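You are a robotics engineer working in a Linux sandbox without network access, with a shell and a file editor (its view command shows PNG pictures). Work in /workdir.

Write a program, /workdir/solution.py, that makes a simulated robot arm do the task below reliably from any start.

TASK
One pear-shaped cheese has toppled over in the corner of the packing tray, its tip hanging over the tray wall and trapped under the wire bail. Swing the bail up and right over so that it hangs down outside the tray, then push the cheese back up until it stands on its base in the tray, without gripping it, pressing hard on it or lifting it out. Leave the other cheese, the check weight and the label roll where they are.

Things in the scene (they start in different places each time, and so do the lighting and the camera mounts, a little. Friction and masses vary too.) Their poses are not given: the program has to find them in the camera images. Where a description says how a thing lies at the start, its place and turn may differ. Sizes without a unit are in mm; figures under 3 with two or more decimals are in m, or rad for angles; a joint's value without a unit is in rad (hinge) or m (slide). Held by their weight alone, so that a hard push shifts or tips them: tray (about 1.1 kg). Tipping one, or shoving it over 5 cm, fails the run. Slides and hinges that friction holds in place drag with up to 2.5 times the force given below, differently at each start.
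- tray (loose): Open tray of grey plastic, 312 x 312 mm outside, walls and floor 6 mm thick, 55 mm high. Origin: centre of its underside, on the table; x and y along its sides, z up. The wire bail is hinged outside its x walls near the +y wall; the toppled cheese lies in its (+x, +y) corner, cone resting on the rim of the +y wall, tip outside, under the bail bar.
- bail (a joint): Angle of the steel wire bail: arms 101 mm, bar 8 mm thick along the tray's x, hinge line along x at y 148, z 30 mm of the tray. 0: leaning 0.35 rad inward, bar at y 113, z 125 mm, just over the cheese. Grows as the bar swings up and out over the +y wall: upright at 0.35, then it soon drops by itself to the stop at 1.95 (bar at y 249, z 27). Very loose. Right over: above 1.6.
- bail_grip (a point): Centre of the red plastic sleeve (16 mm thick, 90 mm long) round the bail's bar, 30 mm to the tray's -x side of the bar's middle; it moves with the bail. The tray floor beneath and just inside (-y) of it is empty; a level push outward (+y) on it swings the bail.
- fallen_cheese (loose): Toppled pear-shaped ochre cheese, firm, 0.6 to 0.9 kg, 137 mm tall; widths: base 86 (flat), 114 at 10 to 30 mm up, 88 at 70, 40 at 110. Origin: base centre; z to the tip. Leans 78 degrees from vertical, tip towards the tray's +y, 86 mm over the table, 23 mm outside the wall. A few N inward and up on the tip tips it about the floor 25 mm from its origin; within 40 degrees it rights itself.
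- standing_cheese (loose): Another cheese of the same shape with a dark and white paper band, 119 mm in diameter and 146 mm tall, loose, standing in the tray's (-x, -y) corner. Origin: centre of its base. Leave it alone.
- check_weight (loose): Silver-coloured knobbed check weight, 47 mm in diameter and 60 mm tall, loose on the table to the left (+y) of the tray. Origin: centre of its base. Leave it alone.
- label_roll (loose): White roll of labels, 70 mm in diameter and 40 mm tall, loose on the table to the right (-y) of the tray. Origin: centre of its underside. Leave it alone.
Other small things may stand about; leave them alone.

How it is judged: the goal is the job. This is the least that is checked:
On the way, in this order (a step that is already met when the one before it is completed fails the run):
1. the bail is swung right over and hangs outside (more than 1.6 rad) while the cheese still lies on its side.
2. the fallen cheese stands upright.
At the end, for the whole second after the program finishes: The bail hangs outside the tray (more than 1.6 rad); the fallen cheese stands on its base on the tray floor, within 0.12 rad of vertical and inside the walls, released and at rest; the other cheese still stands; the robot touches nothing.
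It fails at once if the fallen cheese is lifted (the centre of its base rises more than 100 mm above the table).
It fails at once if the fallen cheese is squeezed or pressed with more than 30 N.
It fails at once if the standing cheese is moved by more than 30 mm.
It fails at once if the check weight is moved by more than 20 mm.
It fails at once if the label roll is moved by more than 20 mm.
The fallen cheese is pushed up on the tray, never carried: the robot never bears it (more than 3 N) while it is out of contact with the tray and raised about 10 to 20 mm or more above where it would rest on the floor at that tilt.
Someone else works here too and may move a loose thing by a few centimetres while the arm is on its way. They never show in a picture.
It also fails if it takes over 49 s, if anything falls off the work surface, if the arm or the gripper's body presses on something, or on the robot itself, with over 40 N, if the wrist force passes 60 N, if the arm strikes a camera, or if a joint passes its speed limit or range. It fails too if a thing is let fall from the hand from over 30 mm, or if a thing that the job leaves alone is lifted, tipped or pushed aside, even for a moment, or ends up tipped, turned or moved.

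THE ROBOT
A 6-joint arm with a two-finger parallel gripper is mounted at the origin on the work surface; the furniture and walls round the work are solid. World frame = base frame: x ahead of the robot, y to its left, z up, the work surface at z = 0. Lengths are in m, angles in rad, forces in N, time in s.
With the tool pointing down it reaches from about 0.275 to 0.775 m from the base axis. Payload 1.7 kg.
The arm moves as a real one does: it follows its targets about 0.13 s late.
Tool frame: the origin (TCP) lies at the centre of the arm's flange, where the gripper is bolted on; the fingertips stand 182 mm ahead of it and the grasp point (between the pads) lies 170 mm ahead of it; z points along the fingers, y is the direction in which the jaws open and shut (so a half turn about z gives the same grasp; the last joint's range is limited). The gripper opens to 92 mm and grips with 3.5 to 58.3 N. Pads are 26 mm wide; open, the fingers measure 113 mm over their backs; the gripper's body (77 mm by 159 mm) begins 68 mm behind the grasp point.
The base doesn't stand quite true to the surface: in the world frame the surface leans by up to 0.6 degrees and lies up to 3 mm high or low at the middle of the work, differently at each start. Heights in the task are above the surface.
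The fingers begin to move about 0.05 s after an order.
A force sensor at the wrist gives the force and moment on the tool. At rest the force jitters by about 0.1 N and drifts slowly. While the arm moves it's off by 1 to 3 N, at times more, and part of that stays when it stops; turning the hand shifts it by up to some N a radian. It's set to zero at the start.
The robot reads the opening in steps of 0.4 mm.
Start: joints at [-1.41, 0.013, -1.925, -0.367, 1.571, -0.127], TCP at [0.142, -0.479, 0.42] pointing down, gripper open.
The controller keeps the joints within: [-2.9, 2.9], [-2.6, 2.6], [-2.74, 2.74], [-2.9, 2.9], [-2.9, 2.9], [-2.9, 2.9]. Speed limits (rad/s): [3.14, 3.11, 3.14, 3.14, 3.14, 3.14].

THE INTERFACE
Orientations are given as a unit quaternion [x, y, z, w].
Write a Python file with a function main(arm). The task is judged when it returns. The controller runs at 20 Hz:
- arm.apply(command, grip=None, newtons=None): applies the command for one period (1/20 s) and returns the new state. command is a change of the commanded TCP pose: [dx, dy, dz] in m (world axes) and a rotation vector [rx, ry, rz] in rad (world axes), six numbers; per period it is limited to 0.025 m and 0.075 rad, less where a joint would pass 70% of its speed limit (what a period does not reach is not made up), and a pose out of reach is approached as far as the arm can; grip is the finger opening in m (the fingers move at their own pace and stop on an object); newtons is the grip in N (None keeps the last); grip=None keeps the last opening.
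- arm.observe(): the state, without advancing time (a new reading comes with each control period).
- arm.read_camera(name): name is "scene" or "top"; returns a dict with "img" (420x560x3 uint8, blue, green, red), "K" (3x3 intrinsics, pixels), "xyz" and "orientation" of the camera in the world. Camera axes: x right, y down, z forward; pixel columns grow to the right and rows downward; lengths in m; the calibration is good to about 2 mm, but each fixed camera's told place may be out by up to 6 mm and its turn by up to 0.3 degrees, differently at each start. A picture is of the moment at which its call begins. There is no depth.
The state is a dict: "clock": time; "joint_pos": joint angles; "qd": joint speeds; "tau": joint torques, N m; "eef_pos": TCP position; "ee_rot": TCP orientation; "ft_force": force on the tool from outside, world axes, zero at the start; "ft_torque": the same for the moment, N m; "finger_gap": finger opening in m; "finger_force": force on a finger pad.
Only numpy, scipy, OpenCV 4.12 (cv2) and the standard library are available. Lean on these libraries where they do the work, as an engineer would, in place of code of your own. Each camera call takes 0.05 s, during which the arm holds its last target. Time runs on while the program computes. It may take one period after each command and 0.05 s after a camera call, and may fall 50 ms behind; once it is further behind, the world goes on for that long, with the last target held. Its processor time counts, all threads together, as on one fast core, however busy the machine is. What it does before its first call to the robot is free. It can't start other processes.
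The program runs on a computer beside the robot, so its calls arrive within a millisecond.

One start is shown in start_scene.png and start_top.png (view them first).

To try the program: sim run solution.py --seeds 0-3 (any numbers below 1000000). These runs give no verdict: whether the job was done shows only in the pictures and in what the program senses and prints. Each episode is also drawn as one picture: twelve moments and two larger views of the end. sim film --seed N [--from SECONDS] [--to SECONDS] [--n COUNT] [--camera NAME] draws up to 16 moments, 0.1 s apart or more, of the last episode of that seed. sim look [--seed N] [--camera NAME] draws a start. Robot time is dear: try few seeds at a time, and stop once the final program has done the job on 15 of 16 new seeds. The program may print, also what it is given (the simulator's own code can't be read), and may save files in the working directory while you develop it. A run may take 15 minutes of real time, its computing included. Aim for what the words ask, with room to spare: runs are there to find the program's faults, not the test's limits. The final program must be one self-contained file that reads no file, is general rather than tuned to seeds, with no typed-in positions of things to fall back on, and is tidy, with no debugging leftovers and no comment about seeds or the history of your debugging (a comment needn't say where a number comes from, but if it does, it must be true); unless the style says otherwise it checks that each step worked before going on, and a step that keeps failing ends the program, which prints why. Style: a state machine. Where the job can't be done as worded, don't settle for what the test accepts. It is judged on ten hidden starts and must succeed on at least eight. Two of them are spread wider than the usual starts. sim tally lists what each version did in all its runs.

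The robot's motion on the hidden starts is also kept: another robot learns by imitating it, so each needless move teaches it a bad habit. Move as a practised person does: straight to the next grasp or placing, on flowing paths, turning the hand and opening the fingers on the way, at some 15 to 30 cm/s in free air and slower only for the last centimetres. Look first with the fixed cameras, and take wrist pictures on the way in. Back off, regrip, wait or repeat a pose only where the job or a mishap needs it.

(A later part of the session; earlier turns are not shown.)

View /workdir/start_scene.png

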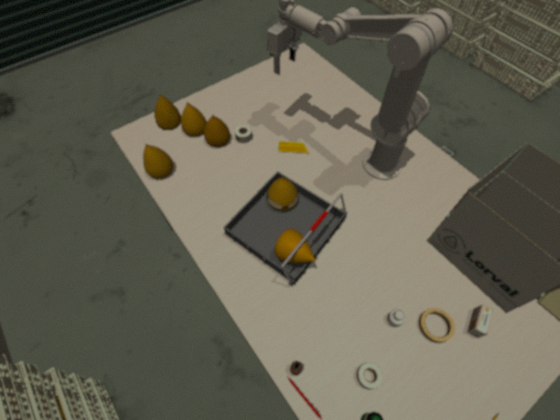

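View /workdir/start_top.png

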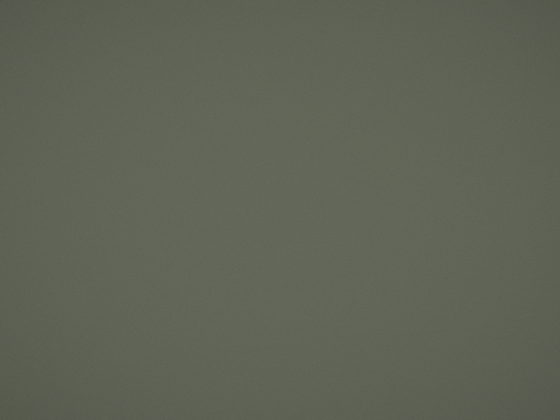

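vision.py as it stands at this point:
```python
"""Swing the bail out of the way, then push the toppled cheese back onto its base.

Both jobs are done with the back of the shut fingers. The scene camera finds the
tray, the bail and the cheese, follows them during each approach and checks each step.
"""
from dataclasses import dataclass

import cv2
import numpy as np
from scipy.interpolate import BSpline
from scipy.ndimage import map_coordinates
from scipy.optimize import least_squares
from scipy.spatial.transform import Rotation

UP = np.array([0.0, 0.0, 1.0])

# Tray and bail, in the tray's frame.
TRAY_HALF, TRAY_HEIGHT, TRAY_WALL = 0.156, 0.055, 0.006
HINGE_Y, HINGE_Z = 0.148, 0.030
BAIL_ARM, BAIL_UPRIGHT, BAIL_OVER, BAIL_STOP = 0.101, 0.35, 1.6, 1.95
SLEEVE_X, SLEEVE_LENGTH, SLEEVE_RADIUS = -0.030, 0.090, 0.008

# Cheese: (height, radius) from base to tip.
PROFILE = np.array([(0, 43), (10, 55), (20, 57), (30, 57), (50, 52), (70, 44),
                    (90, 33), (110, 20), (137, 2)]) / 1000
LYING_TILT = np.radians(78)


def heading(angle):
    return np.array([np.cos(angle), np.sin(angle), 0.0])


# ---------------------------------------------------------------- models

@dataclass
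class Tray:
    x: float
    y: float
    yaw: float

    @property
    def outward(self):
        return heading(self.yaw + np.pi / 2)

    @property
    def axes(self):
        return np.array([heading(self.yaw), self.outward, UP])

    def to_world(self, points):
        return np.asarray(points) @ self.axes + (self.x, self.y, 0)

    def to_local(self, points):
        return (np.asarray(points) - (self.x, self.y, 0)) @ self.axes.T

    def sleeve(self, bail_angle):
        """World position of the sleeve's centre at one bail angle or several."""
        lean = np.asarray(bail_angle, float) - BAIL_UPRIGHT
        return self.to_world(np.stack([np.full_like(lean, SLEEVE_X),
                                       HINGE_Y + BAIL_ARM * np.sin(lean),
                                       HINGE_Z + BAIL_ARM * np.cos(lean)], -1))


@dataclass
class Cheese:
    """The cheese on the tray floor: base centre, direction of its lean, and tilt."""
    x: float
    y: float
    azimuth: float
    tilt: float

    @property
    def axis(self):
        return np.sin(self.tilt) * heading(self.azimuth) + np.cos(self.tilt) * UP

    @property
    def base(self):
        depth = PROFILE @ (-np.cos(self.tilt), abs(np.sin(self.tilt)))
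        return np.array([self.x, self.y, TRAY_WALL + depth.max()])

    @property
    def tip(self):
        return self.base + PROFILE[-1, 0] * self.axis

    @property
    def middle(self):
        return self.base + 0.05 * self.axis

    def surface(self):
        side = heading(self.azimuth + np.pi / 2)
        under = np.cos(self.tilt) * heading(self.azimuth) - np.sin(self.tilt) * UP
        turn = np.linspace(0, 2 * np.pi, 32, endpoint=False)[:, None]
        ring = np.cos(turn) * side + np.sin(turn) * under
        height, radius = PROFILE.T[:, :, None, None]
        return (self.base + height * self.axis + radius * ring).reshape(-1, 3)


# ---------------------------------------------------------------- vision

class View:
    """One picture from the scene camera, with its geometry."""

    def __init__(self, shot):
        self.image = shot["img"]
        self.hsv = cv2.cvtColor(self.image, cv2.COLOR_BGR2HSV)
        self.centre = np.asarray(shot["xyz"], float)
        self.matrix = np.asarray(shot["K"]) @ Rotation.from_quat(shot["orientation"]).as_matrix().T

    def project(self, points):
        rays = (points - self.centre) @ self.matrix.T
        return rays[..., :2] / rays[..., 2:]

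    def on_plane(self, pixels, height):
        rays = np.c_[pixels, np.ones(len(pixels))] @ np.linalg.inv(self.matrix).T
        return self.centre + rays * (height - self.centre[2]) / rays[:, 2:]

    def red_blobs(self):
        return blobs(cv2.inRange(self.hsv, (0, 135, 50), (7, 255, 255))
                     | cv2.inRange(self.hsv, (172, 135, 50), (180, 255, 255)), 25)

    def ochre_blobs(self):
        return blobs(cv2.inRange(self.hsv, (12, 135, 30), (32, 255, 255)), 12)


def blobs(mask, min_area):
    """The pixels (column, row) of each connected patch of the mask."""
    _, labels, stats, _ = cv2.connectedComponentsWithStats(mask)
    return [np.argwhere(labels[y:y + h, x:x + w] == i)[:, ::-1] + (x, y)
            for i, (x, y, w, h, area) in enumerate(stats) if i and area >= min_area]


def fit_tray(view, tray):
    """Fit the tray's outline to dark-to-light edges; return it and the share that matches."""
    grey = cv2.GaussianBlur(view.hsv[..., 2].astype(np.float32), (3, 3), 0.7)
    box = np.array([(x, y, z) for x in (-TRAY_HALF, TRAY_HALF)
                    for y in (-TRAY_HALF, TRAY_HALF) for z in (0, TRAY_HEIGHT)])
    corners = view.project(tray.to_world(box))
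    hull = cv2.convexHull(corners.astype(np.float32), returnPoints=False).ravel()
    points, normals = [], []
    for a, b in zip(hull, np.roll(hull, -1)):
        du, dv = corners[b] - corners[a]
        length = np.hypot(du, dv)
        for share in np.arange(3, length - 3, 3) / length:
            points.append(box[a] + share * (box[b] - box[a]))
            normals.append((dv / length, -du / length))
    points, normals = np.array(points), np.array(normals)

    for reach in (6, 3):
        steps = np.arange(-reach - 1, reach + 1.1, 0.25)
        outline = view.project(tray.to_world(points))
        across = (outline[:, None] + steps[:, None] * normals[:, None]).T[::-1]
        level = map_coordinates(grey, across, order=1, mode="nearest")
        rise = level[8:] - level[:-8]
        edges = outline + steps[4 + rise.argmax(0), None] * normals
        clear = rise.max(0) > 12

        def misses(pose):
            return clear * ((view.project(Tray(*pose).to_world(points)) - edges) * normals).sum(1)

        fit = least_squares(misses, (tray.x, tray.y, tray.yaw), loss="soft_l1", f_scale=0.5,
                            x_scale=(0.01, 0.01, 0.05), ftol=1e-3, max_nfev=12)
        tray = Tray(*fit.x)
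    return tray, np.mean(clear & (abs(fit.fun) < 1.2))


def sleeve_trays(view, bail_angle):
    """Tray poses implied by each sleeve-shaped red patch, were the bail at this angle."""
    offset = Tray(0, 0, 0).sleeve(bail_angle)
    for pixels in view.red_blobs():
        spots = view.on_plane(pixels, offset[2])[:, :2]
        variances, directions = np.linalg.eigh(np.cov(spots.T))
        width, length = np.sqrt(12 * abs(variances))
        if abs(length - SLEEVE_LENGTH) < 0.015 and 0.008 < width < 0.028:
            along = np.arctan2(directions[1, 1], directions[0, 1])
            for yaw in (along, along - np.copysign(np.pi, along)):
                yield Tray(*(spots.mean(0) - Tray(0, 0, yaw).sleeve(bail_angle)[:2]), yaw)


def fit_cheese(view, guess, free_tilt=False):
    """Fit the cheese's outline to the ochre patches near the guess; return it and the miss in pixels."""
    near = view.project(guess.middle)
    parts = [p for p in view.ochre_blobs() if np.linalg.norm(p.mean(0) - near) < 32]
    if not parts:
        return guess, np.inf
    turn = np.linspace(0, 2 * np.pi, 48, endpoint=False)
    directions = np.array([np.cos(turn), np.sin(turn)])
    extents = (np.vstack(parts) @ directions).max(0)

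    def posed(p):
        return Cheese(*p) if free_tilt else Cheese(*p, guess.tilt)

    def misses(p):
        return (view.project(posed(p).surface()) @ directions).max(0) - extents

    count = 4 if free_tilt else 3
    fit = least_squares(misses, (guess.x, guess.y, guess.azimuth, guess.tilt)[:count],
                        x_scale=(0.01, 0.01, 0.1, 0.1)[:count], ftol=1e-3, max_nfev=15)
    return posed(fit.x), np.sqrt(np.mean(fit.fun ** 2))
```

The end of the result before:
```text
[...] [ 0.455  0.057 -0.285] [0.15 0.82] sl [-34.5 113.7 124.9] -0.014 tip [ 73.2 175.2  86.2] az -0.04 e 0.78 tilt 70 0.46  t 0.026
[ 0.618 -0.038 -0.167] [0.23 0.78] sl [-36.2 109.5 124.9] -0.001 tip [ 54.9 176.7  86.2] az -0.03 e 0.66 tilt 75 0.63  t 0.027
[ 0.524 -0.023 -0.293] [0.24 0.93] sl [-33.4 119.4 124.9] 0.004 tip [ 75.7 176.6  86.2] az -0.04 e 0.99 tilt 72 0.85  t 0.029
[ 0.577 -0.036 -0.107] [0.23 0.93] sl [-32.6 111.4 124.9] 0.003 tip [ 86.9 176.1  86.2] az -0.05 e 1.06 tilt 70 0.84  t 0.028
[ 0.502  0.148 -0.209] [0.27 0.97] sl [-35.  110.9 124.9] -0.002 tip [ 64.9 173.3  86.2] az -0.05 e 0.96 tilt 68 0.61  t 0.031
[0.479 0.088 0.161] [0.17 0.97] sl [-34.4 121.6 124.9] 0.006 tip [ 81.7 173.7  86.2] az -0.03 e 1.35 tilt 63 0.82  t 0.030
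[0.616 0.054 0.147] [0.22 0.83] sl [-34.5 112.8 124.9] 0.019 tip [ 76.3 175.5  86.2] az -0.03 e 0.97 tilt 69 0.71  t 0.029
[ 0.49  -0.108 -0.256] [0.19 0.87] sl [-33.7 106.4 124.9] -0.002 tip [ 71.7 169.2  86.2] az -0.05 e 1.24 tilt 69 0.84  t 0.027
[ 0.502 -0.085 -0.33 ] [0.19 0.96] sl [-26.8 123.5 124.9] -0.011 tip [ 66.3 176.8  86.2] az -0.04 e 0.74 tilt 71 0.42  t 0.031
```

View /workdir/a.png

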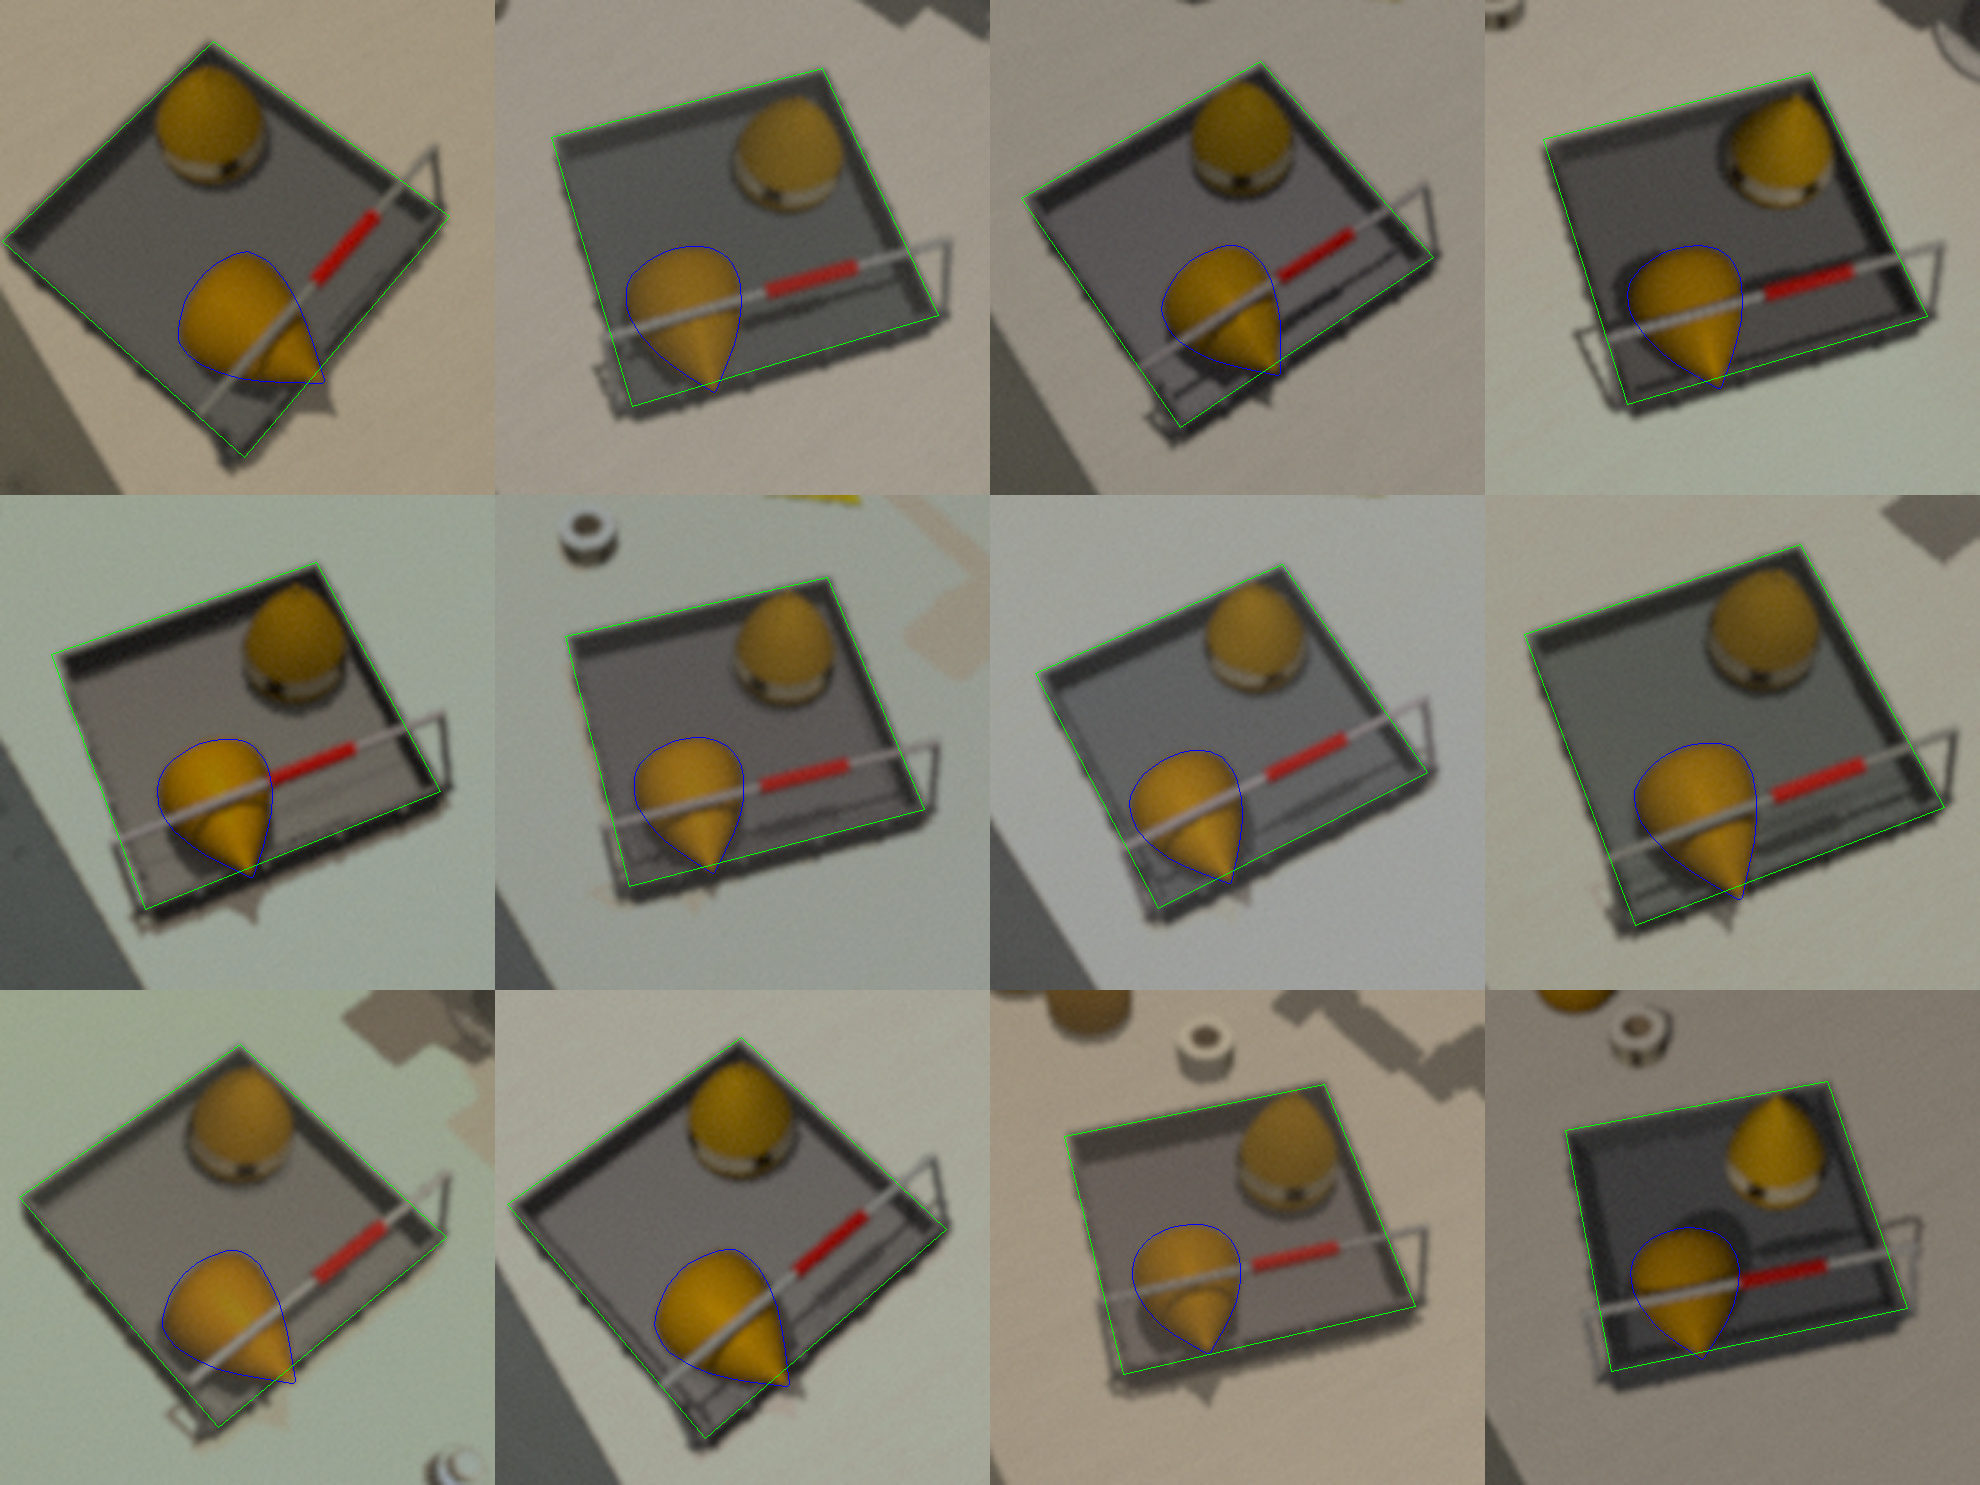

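```bash
cd /workdir; cat > rest.py <<'E'


def find_tray(view):
    """Search the whole picture for the tray, starting from its red sleeve."""
    fits = [fit_tray(view, guess) for guess in sleeve_trays(view, 0.0)]
    tray, match = max(fits, key=lambda fit: fit[1], default=(None, 0))
    return tray if match > 0.5 else None


def find_bail(view, tray):
    """The bail angle that best explains the red pixels in its sweep, or None if hidden."""
    angles = np.linspace(BAIL_STOP, 0, 40)
    half = heading(tray.yaw) * SLEEVE_LENGTH / 2
    start = view.project(tray.sleeve(angles) - half)
    span = view.project(tray.sleeve(angles) + half) - start
    best, least = None, 3.5
    for pixels in view.red_blobs():
        offset = pixels[:, None] - start
        share = np.clip((offset * span).sum(2) / (span ** 2).sum(1), 0, 1)
        miss = np.sqrt(((offset - share[..., None] * span) ** 2).sum(2).mean(0))
        if miss.min() < least:
            # Near the stop the bar moves towards the camera, so near-ties go to the larger angle.
            best, least = angles[np.argmax(miss < miss.min() + 0.25)], miss.min()
    return best


def find_cheese(view, tray, around):
    """The cheese near a world point, standing or lying, or None if it is not clearly seen."""
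    fits = []
    for tilt in (0.0, LYING_TILT):
        azimuth = tray.yaw + np.pi / 2
        base = around - Cheese(0, 0, azimuth, tilt).middle
        fits.append(fit_cheese(view, Cheese(base[0], base[1], azimuth, tilt)))
    cheese, miss = min(fits, key=lambda fit: fit[1])
    return cheese if miss < 1.7 else None


# ---------------------------------------------------------------- motion

PERIOD = 0.05
FINGER_LENGTH, FINGER_HALF = 0.182, 0.011
FREE_SPEED, NEAR_SPEED, BAIL_SPEED, CHEESE_SPEED = 0.28, 0.18, 0.12, 0.06
ACCELERATION = 0.7
FORCE_LIMIT = 15.0


class Blocked(Exception):
    """The hand met more force than either push needs."""


class Hand:
    """Steers the tips of the shut, downward-pointing fingers along smooth paths."""

    def __init__(self, arm):
        self.arm = arm
        state = arm.observe()
        self.rotation = Rotation.from_quat(state["ee_rot"])
        self.position = state["eef_pos"] - FINGER_LENGTH * UP
        self.velocity = np.zeros(3)

    def turn_to(self, azimuth):
        """The smallest turn that brings the back of a finger to face along the azimuth."""
        jaws = self.rotation.apply((0, -1, 0))
        return (azimuth - np.arctan2(jaws[1], jaws[0]) + np.pi) % (2 * np.pi) - np.pi

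    def plan(self, route, end_speed):
        """One position per period on a spline guided by the route's (point, speed) pairs."""
        speed_now = np.linalg.norm(self.velocity)
        lead = [(self.position, max(speed_now, route[0][1]))]
        if speed_now > 0.02:
            lead.append((self.position + 0.1 * self.velocity, lead[0][1]))
        control = np.array([(*point, speed) for point, speed in lead + route])
        degree = min(2, len(control) - 1)
        knots = np.pad(np.linspace(0, 1, len(control) - degree + 1), degree, "edge")
        curve = BSpline(knots, control, degree)
        u = np.linspace(0, 1, 300)
        points, speed = curve(u)[:, :3], curve(u)[:, 3]
        first, second = curve(u, 1)[:, :3], curve(u, 2)[:, :3]
        radius = np.linalg.norm(first, axis=1) ** 3 / (np.linalg.norm(np.cross(first, second), axis=1) + 1e-9)
        limit = np.minimum(speed ** 2, ACCELERATION * np.maximum(radius, 0.001))
        limit[[0, -1]] = speed_now ** 2, end_speed ** 2
        steps = np.linalg.norm(np.diff(points, axis=0), axis=1)
        gain = 2 * ACCELERATION * np.r_[0, np.cumsum(steps)]
        limit = np.minimum.accumulate(limit - gain) + gain
        limit = np.minimum.accumulate((limit + gain)[::-1])[::-1] - gain
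        speed = np.sqrt(np.maximum(limit, 1e-8))
        times = np.r_[0, np.cumsum(2 * steps / (speed[1:] + speed[:-1]))]
        ticks = np.linspace(0, times[-1], max(2, round(times[-1] / PERIOD) + 1))[1:]
        return np.column_stack([np.interp(ticks, times, axis) for axis in points.T])

    def move(self, route, azimuth=None, end_speed=0.0, interrupt=None):
        """Follow a route, turning on the way; return False if interrupt() cut it short."""
        path = self.plan(route, end_speed)
        progress = np.minimum(np.linspace(0, 1.25, len(path) + 1), 1)
        turn = 0.0 if azimuth is None else self.turn_to(azimuth)
        turns = turn * np.diff(3 * progress ** 2 - 2 * progress ** 3)
        for tick, (point, angle) in enumerate(zip(path, turns)):
            step = point - self.position
            state = self.arm.apply(np.r_[step, angle * UP], grip=0.0, newtons=20.0)
            self.position, self.velocity = point, step / PERIOD
            self.rotation = Rotation.from_rotvec(angle * UP) * self.rotation
            if np.linalg.norm(state["ft_force"]) > FORCE_LIMIT and state["ft_force"] @ step < 0:
                self.velocity = np.zeros(3)
                raise Blocked
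            if interrupt and tick > 2 and (len(path) - tick) % 8 == 3 and interrupt():
                return False
        if not end_speed:
            self.velocity = np.zeros(3)
        return True

    def wait(self, seconds):
        self.velocity = np.zeros(3)
        for _ in range(round(seconds / PERIOD)):
            self.arm.apply(np.zeros(6))


def tip_arc(cheese, final_tilt):
    """Where the cheese's tip passes as it rolls upright without slipping."""
    tilts = np.linspace(cheese.tilt, final_tilt, 8)
    poses = [Cheese(cheese.x, cheese.y, cheese.azimuth, tilt) for tilt in tilts]
    rolled = cumulative_trapezoid([pose.base[2] for pose in poses], tilts, initial=0)
    return np.array([pose.tip for pose in poses]) + rolled[:, None] * heading(cheese.azimuth)


def main(arm):
    hand=Hand(arm)
    v=View(arm.read_camera("scene"))
    tray=find_tray(v); W=tray.to_world
    ch=find_cheese(v,tray,W((.075,.095,.068)))
    def peek():
        arm.read_camera("scene"); return False
    az=tray.yaw+np.pi/2
    hand.move([(W((-.045,.055,.235)),FREE_SPEED),(W((-.045,.065,.10)),NEAR_SPEED),(W((-.045,.09,.10)),BAIL_SPEED)],az,BAIL_SPEED,peek)
    hand.move([(W((-.045,.2,.10)),BAIL_SPEED)])
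    for i in range(4):
        v=View(arm.read_camera("scene")); print('bail',find_bail(v,tray))
    ch=find_cheese(v,tray,ch.middle); print(ch)
    out=heading(ch.azimuth)
    arc=tip_arc(ch,np.radians(33))+FINGER_HALF*out-.022*UP
    hand.move([(arc[0]+.035*out-.04*heading(tray.yaw),NEAR_SPEED),(arc[0]+.03*out,NEAR_SPEED),(arc[0]+.012*out,CHEESE_SPEED)]+[(p,CHEESE_SPEED) for p in arc],interrupt=peek)
    hand.move([(hand.position+.03*out+.05*UP-.06*heading(tray.yaw),NEAR_SPEED)])
    for i in range(12):
        v=View(arm.read_camera("scene"))
        c=find_cheese(v,tray,ch.base-.03*out)
        print(c and (tray.to_local(c.base).round(4),c.tilt)); hand.wait(.15)
E
sed -i 's/^from scipy.interpolate/from scipy.integrate import cumulative_trapezoid\nfrom scipy.interpolate/' vision.py
cat > wrap.py <<'E'


_main=main
def main(arm):
    import pickle,time
    L={'s':[],'c':[],'u':[]}
    class P:
        def observe(s): return arm.observe()
        def apply(s,*a,**k):
            r=arm.apply(*a,**k); L['s'].append(r); L['u'].append(a[0]); return r
        def read_camera(s,n):
            o=arm.observe(); r=arm.read_camera(n); L['c'].append((o,r)); return r
    try: _main(P())
    finally:
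        f='data/r_%d.pkl'%time.time_ns(); print(f); pickle.dump(L,open(f,'wb'))
E
cat vision.py rest.py wrap.py > dev.py; sim run dev.py --seeds 1; sim film --help
```

```text
seed 1: ran (13.35 s)
  peaks (forces smoothed over 0.04 s; joint_speed as a share of its limit): {'wrist_N': 3.71, 'joint_speed': 0.25}
  printed:
    bail 1.05
    bail 1.1
    bail 1.2000000000000002
    bail 1.25
    Cheese(x=np.float64(0.6729615271835808), y=np.float64(0.1667324281579795), azimuth=np.float64(1.814549620970181), tilt=np.float64(1.361356816555577))
    (array([ 0.0617, -0.0188,  0.006 ]), 0.0)
    (array([ 0.0617, -0.0187,  0.006 ]), 0.0)
    (array([ 0.0618, -0.0187,  0.006 ]), 0.0)
    (array([ 0.0617, -0.0186,  0.006 ]), 0.0)
    (array([ 0.0617, -0.0187,  0.006 ]), 0.0)
    (array([ 0.0618, -0.0186,  0.006 ]), 0.0)
    (array([ 0.0617, -0.0187,  0.006 ]), 0.0)
    (array([ 0.0617, -0.0186,  0.006 ]), 0.0)
    (array([ 0.0617, -0.0187,  0.006 ]), 0.0)
    (array([ 0.0618, -0.0187,  0.006 ]), 0.0)
    (array([ 0.0617, -0.0188,  0.006 ]), 0.0)
    (array([ 0.0617, -0.0187,  0.006 ]), 0.0)
    data/r_1799215156492272012.pkl
seed 1 drawn, picture: /workdir/pics/film_13_1.png
1 run
usage: sim film [-h] [--seed SEED] [--from START] [--to STOP] [--n N]
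                [--camera CAMERA]

options:
  -h, --help       show this help message and exit
  --seed SEED
  --from START
  --to STOP
  --n N
  --camera CAMERA
```

View /workdir/pics/film_13_1.png

```bash
cd /workdir; cat > show.py <<'E'
import sys,glob,pickle,numpy as np,cv2
fs=sorted(glob.glob('data/r_*.pkl')); L=pickle.load(open(fs[int(sys.argv[1])],'rb'))
if len(sys.argv)>2:
  for s in L['s'][::2]: print('%.2f'%s['clock'],(s['eef_pos']-(0,0,.182)).round(3),s['ft_force'].round(1),s['finger_force'],s['joint_pos'][5].round(2))
T=[]
for o,c in L['c'][:24]:
    im=cv2.resize(c['img'][130:330,180:380],None,fx=1.65,fy=1.65,interpolation=cv2.INTER_CUBIC)
    cv2.putText(im,'%.2f'%o['clock'],(5,20),0,.6,(255,255,255),2);T.append(im)
T+=[T[0]*0]*(-len(T)%6)
cv2.imwrite('a.png',np.vstack([np.hstack(T[i:i+6]) for i in range(0,len(T),6)]))
E
python3 show.py -1 v; sim film --seed 1 --camera x
```

View /workdir/a.png

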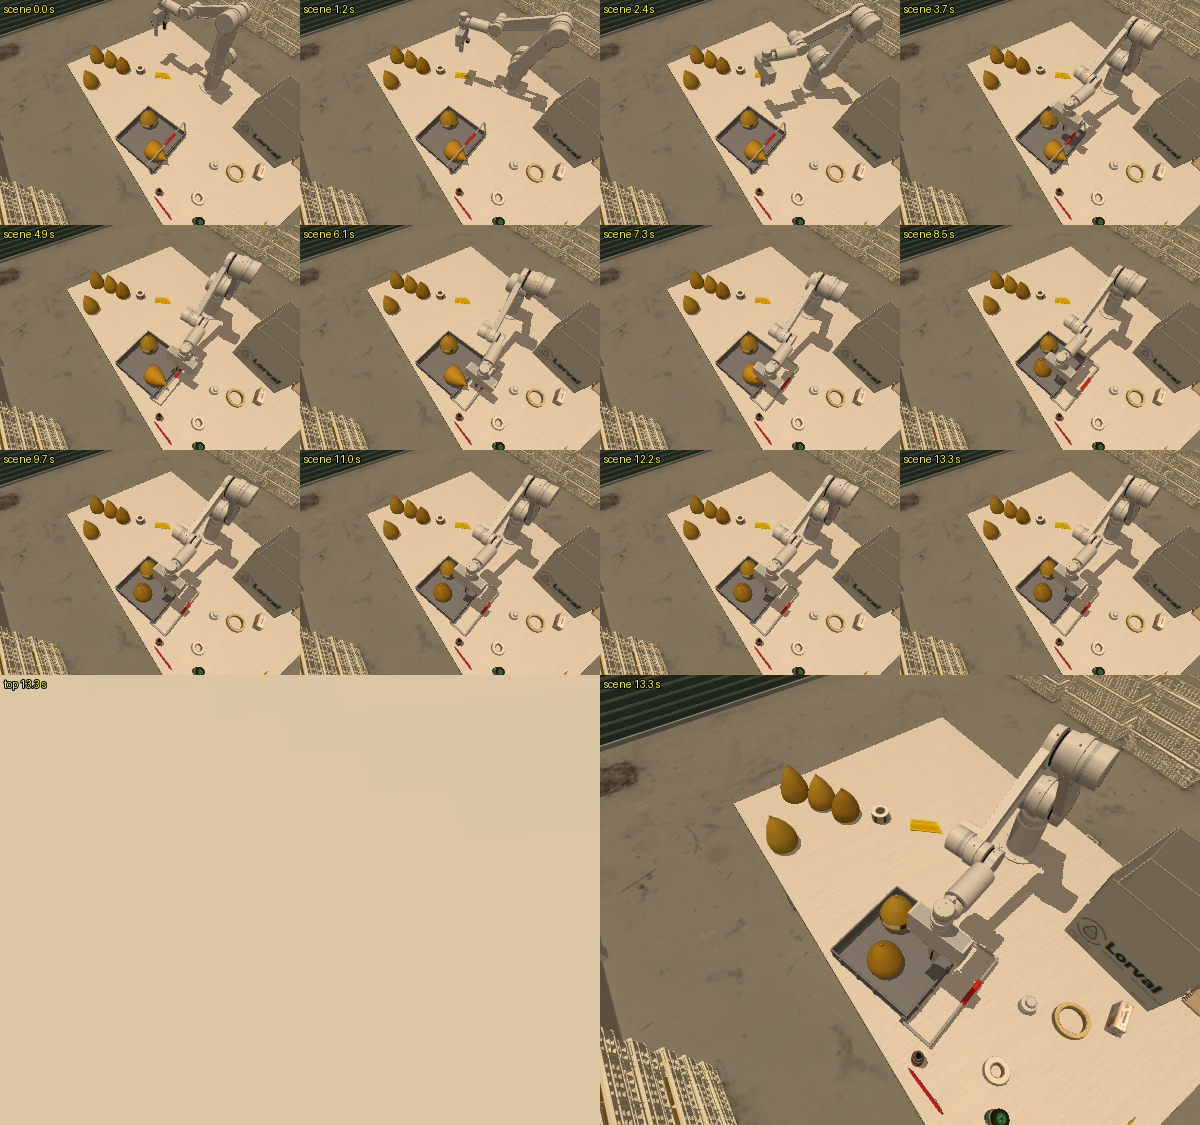

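```text
0.10 [ 0.142 -0.479  0.238] [ 0.3 -0.   0.1] 0.0 -0.13
0.20 [ 0.142 -0.478  0.238] [-0.1 -0.3 -0.1] 0.0 -0.13
0.30 [ 0.146 -0.473  0.238] [-0.4 -0.2  0.3] 0.0 -0.13
0.40 [ 0.153 -0.463  0.238] [-0.  -0.7  1.1] 0.0 -0.13
0.55 [ 0.169 -0.439  0.238] [0.6 1.9 1. ] 0.0 -0.12
0.65 [ 0.179 -0.424  0.238] [-0.2 -0.3 -1.2] 0.0 -0.12
0.75 [ 0.193 -0.402  0.238] [ 0.5  0.8 -2.6] 0.0 -0.12
0.85 [ 0.208 -0.379  0.238] [-0.8 -0.4 -0.6] 0.0 -0.11
1.00 [ 0.229 -0.347  0.238] [0.3 0.2 1.2] 0.0 -0.11
1.10 [ 0.24  -0.33   0.237] [-1.6 -0.4 -0.2] 0.0 -0.12
1.20 [ 0.255 -0.309  0.237] [ 0.   0.1 -0.8] 0.0 -0.12
1.30 [ 0.27  -0.286  0.236] [-0.5  0.2  2. ] 0.0 -0.12
1.45 [ 0.291 -0.254  0.236] [ 1.9  1.8 -0.7] 0.0 -0.13
1.55 [ 0.302 -0.238  0.235] [-0.3  0.6  0.2] 0.0 -0.13
1.65 [ 0.316 -0.216  0.234] [-0.8  2.1 -0.5] 0.0 -0.14
1.75 [ 0.33  -0.193  0.233] [-0.5  0.9 -0.6] 0.0 -0.15
1.90 [ 0.35  -0.161  0.231] [1.  1.3 0.9] 0.0 -0.15
2.00 [ 0.361 -0.145  0.23 ] [-0.1  0.2 -0.7] 0.0 -0.16
2.10 [ 0.374 -0.124  0.23 ] [ 0.1  0.7 -0. ] 0.0 -0.16
2.20 [ 0.389 -0.101  0.228] [ 1.4  1.6 -1.6] 0.0 -0.17
2.35 [ 0.41  -0.07   0.226] [0.7 1.4 0.5] 0.0 -0.18
2.45 [ 0.42  -0.054  0.225] [-0.3 -1.2  0.3] 0.0 -0.18
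2.55 [ 0.434 -0.034  0.224] [ 0.   1.  -0.8] 0.0 -0.19
2.65 [ 0.448 -0.012  0.222] [0.7 1.  1.2] 0.0 -0.19
2.80 [0.469 0.019 0.218] [0.4 0.6 1.3] 0.0 -0.2
2.90 [0.478 0.035 0.216] [-0.9  0.6 -0.1] 0.0 -0.2
3.00 [0.491 0.055 0.214] [-1.3 -0.  -0. ] 0.0 -0.19
3.10 [0.506 0.076 0.21 ] [ 0.   0.2 -0.2] 0.0 -0.18
3.25 [0.525 0.105 0.203] [ 1.4  2.  -1.2] 0.0 -0.17
3.35 [0.534 0.12  0.199] [-1.4 -0.9 -0.4] 0.0 -0.15
3.45 [0.545 0.137 0.194] [0.2 1.3 1.3] 0.0 -0.13
3.55 [0.555 0.152 0.185] [ 0.4  1.8 -0.6] 0.0 -0.11
3.70 [0.56  0.162 0.17 ] [ 0.   0.6 -1.4] 0.0 -0.09
3.80 [0.562 0.163 0.165] [1.1 0.6 0.9] 0.0 -0.09
3.90 [0.562 0.165 0.151] [-0.7  0.6  0.1] 0.0 -0.09
4.00 [0.56  0.169 0.131] [-0.1  0.9 -1.1] 0.0 -0.08
4.15 [0.558 0.178 0.108] [ 0.4  0.4 -0.4] 0.0 -0.06
4.25 [0.556 0.185 0.104] [ 0.3 -0.5 -0.4] 0.0 -0.05
4.35 [0.553 0.195 0.101] [0.6 0.4 0.6] 0.0 -0.03
4.45 [0.55  0.206 0.1  ] [ 0.  -0.8  1.5] 0.5893487110733986 -0.01
4.55 [0.547 0.218 0.101] [ 1.4 -0.   1.5] 0.4282767791301012 0.01
4.65 [0.544 0.23  0.101] [ 1.  -1.   0.9] 0.3222667146474123 0.03
4.75 [0.541 0.242 0.1  ] [1.  0.3 0.2] 0.2850045170634985 0.05
4.85 [0.538 0.253 0.1  ] [ 1.   0.1 -0.2] 0.2610198687762022 0.07
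4.95 [0.535 0.265 0.1  ] [-0.3 -0.8 -0.7] 0.23753274232149124 0.09
5.05 [0.532 0.277 0.1  ] [-0.8 -0.  -0.5] 0.21582587622106075 0.11
5.15 [0.529 0.288 0.1  ] [0.2 0.4 0.4] 0.05772084812633693 0.13
5.45 [0.526 0.298 0.1  ] [-0.1  0.3  0.1] 0.0 0.15
5.55 [0.527 0.298 0.1  ] [0.3 0.4 0.4] 0.0 0.15
5.65 [0.532 0.3   0.098] [ 0.1  0.6 -0.7] 0.0 0.15
5.80 [0.544 0.307 0.091] [-0.   0.4 -0.2] 0.0 0.15
5.90 [0.556 0.312 0.085] [-1.   1.1 -0.1] 0.0 0.15
6.00 [0.571 0.319 0.078] [-1.1 -0.6  0.6] 0.0 0.15
6.10 [0.586 0.326 0.071] [-0.3  1.1 -0. ] 0.0 0.15
6.25 [0.604 0.334 0.064] [0.  1.5 0.5] 0.0 0.15
6.35 [0.614 0.337 0.063] [-0.8  0.8 -0.9] 0.0 0.14
6.45 [0.625 0.336 0.064] [ 1.2  1.  -0.4] 0.0 0.14
6.55 [0.631 0.33  0.064] [0.1 2.  0.3] 0.0 0.13
6.70 [0.635 0.319 0.061] [-0.9 -0.6  0.2] 0.0 0.11
6.80 [0.636 0.314 0.062] [-0.2  1.2 -1.4] 0.0 0.1
6.90 [0.638 0.308 0.065] [-0.4  2.1 -0.8] 0.954594471577307 0.1
7.00 [0.639 0.304 0.07 ] [-0.3  1.9  0.2] 0.7200496930454392 0.09
7.15 [0.64  0.299 0.077] [-0.6  3.1  0.9] 0.8332659407460596 0.08
7.25 [0.641 0.296 0.08 ] [-0.8  3.   1.2] 1.2539977604319574 0.08
7.35 [0.642 0.291 0.084] [-1.4  2.5  2.2] 1.2933738865467603 0.07
7.45 [0.643 0.287 0.088] [-0.2  3.4  3.2] 1.3142506830627099 0.07
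7.60 [0.645 0.281 0.092] [ 0.3  0.9 -0.2] 0.0 0.06
7.70 [0.645 0.277 0.093] [0.1 0.3 0. ] 0.0 0.05
7.80 [0.647 0.272 0.097] [-0.5  0.5  1. ] 0.0 0.04
7.90 [0.648 0.268 0.101] [-0.1  0.7  0.2] 0.0 0.04
8.05 [0.649 0.262 0.105] [-0.5  1.5 -0.3] 0.0 0.03
8.15 [0.65  0.258 0.107] [0.5 0.6 0.1] 0.0 0.02
8.25 [0.652 0.252 0.109] [-0.7  0.9 -0.2] 0.0 0.01
8.35 [0.653 0.247 0.112] [-0.5  0.7 -0.1] 0.0 0.01
8.50 [0.655 0.24  0.115] [0.5 0.9 0. ] 0.0 -0.0
8.60 [0.656 0.236 0.116] [-0.3  1.8 -0.6] 0.0 -0.01
8.70 [0.657 0.231 0.118] [ 0.1  0.7 -0.5] 0.0 -0.02
8.80 [0.658 0.225 0.12 ] [ 0.2  0.4 -0.2] 0.0 -0.03
8.95 [0.66  0.219 0.122] [-0.1  0.8 -0.4] 0.0 -0.03
9.05 [0.66  0.216 0.123] [ 0.9  0.5 -0.3] 0.0 -0.04
9.15 [0.658 0.216 0.124] [0.9 0.8 0.3] 0.0 -0.04
9.25 [0.651 0.215 0.129] [ 1.4  0.6 -0. ] 0.0 -0.03
9.35 [0.639 0.217 0.139] [-0.1 -0.2 -0.1] 0.0 -0.03
9.45 [0.625 0.22  0.151] [-0.4  1.5 -0.2] 0.0 -0.02
9.55 [0.611 0.223 0.162] [0.5 1.5 0.7] 0.0 -0.01
9.65 [0.601 0.225 0.17 ] [0.1 0.1 0.5] 0.0 -0.0
9.80 [0.597 0.227 0.174] [-0.3  0.3  0.8] 0.0 0.0
9.95 [0.596 0.228 0.173] [-0.2  0.5 -0.3] 0.0 0.0
10.05 [0.596 0.229 0.173] [0.3 0.8 0.2] 0.0 0.0
10.20 [0.596 0.229 0.173] [0.6 0.4 0.2] 0.0 0.0
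10.35 [0.596 0.229 0.173] [0.1 0.3 0.1] 0.0 0.0
10.45 [0.596 0.229 0.173] [0.4 0.7 0.1] 0.0 0.0
10.60 [0.596 0.229 0.173] [0.6 0.3 0.1] 0.0 0.0
10.75 [0.596 0.229 0.173] [0.6 0.7 0.1] 0.0 0.0
10.85 [0.596 0.229 0.173] [ 0.3  0.6 -0. ] 0.0 0.0
11.00 [0.596 0.229 0.173] [ 0.4  0.2 -0.1] 0.0 0.0
11.15 [0.596 0.229 0.173] [ 0.4  0.5 -0.2] 0.0 0.0
11.25 [0.596 0.229 0.173] [0.5 0.5 0.1] 0.0 0.0
11.40 [0.596 0.229 0.173] [0.5 0.5 0.2] 0.0 0.0
11.55 [0.596 0.229 0.173] [0.7 0.6 0.1] 0.0 0.0
11.65 [0.596 0.229 0.173] [ 0.6  0.5 -0.1] 0.0 0.0
11.80 [0.596 0.229 0.173] [ 0.4  0.3 -0. ] 0.0 0.0
11.95 [0.596 0.229 0.173] [0.2 0.4 0. ] 0.0 0.0
12.05 [0.596 0.229 0.173] [0.3 0.4 0.1] 0.0 0.0
refused: cameras: scene, top
```

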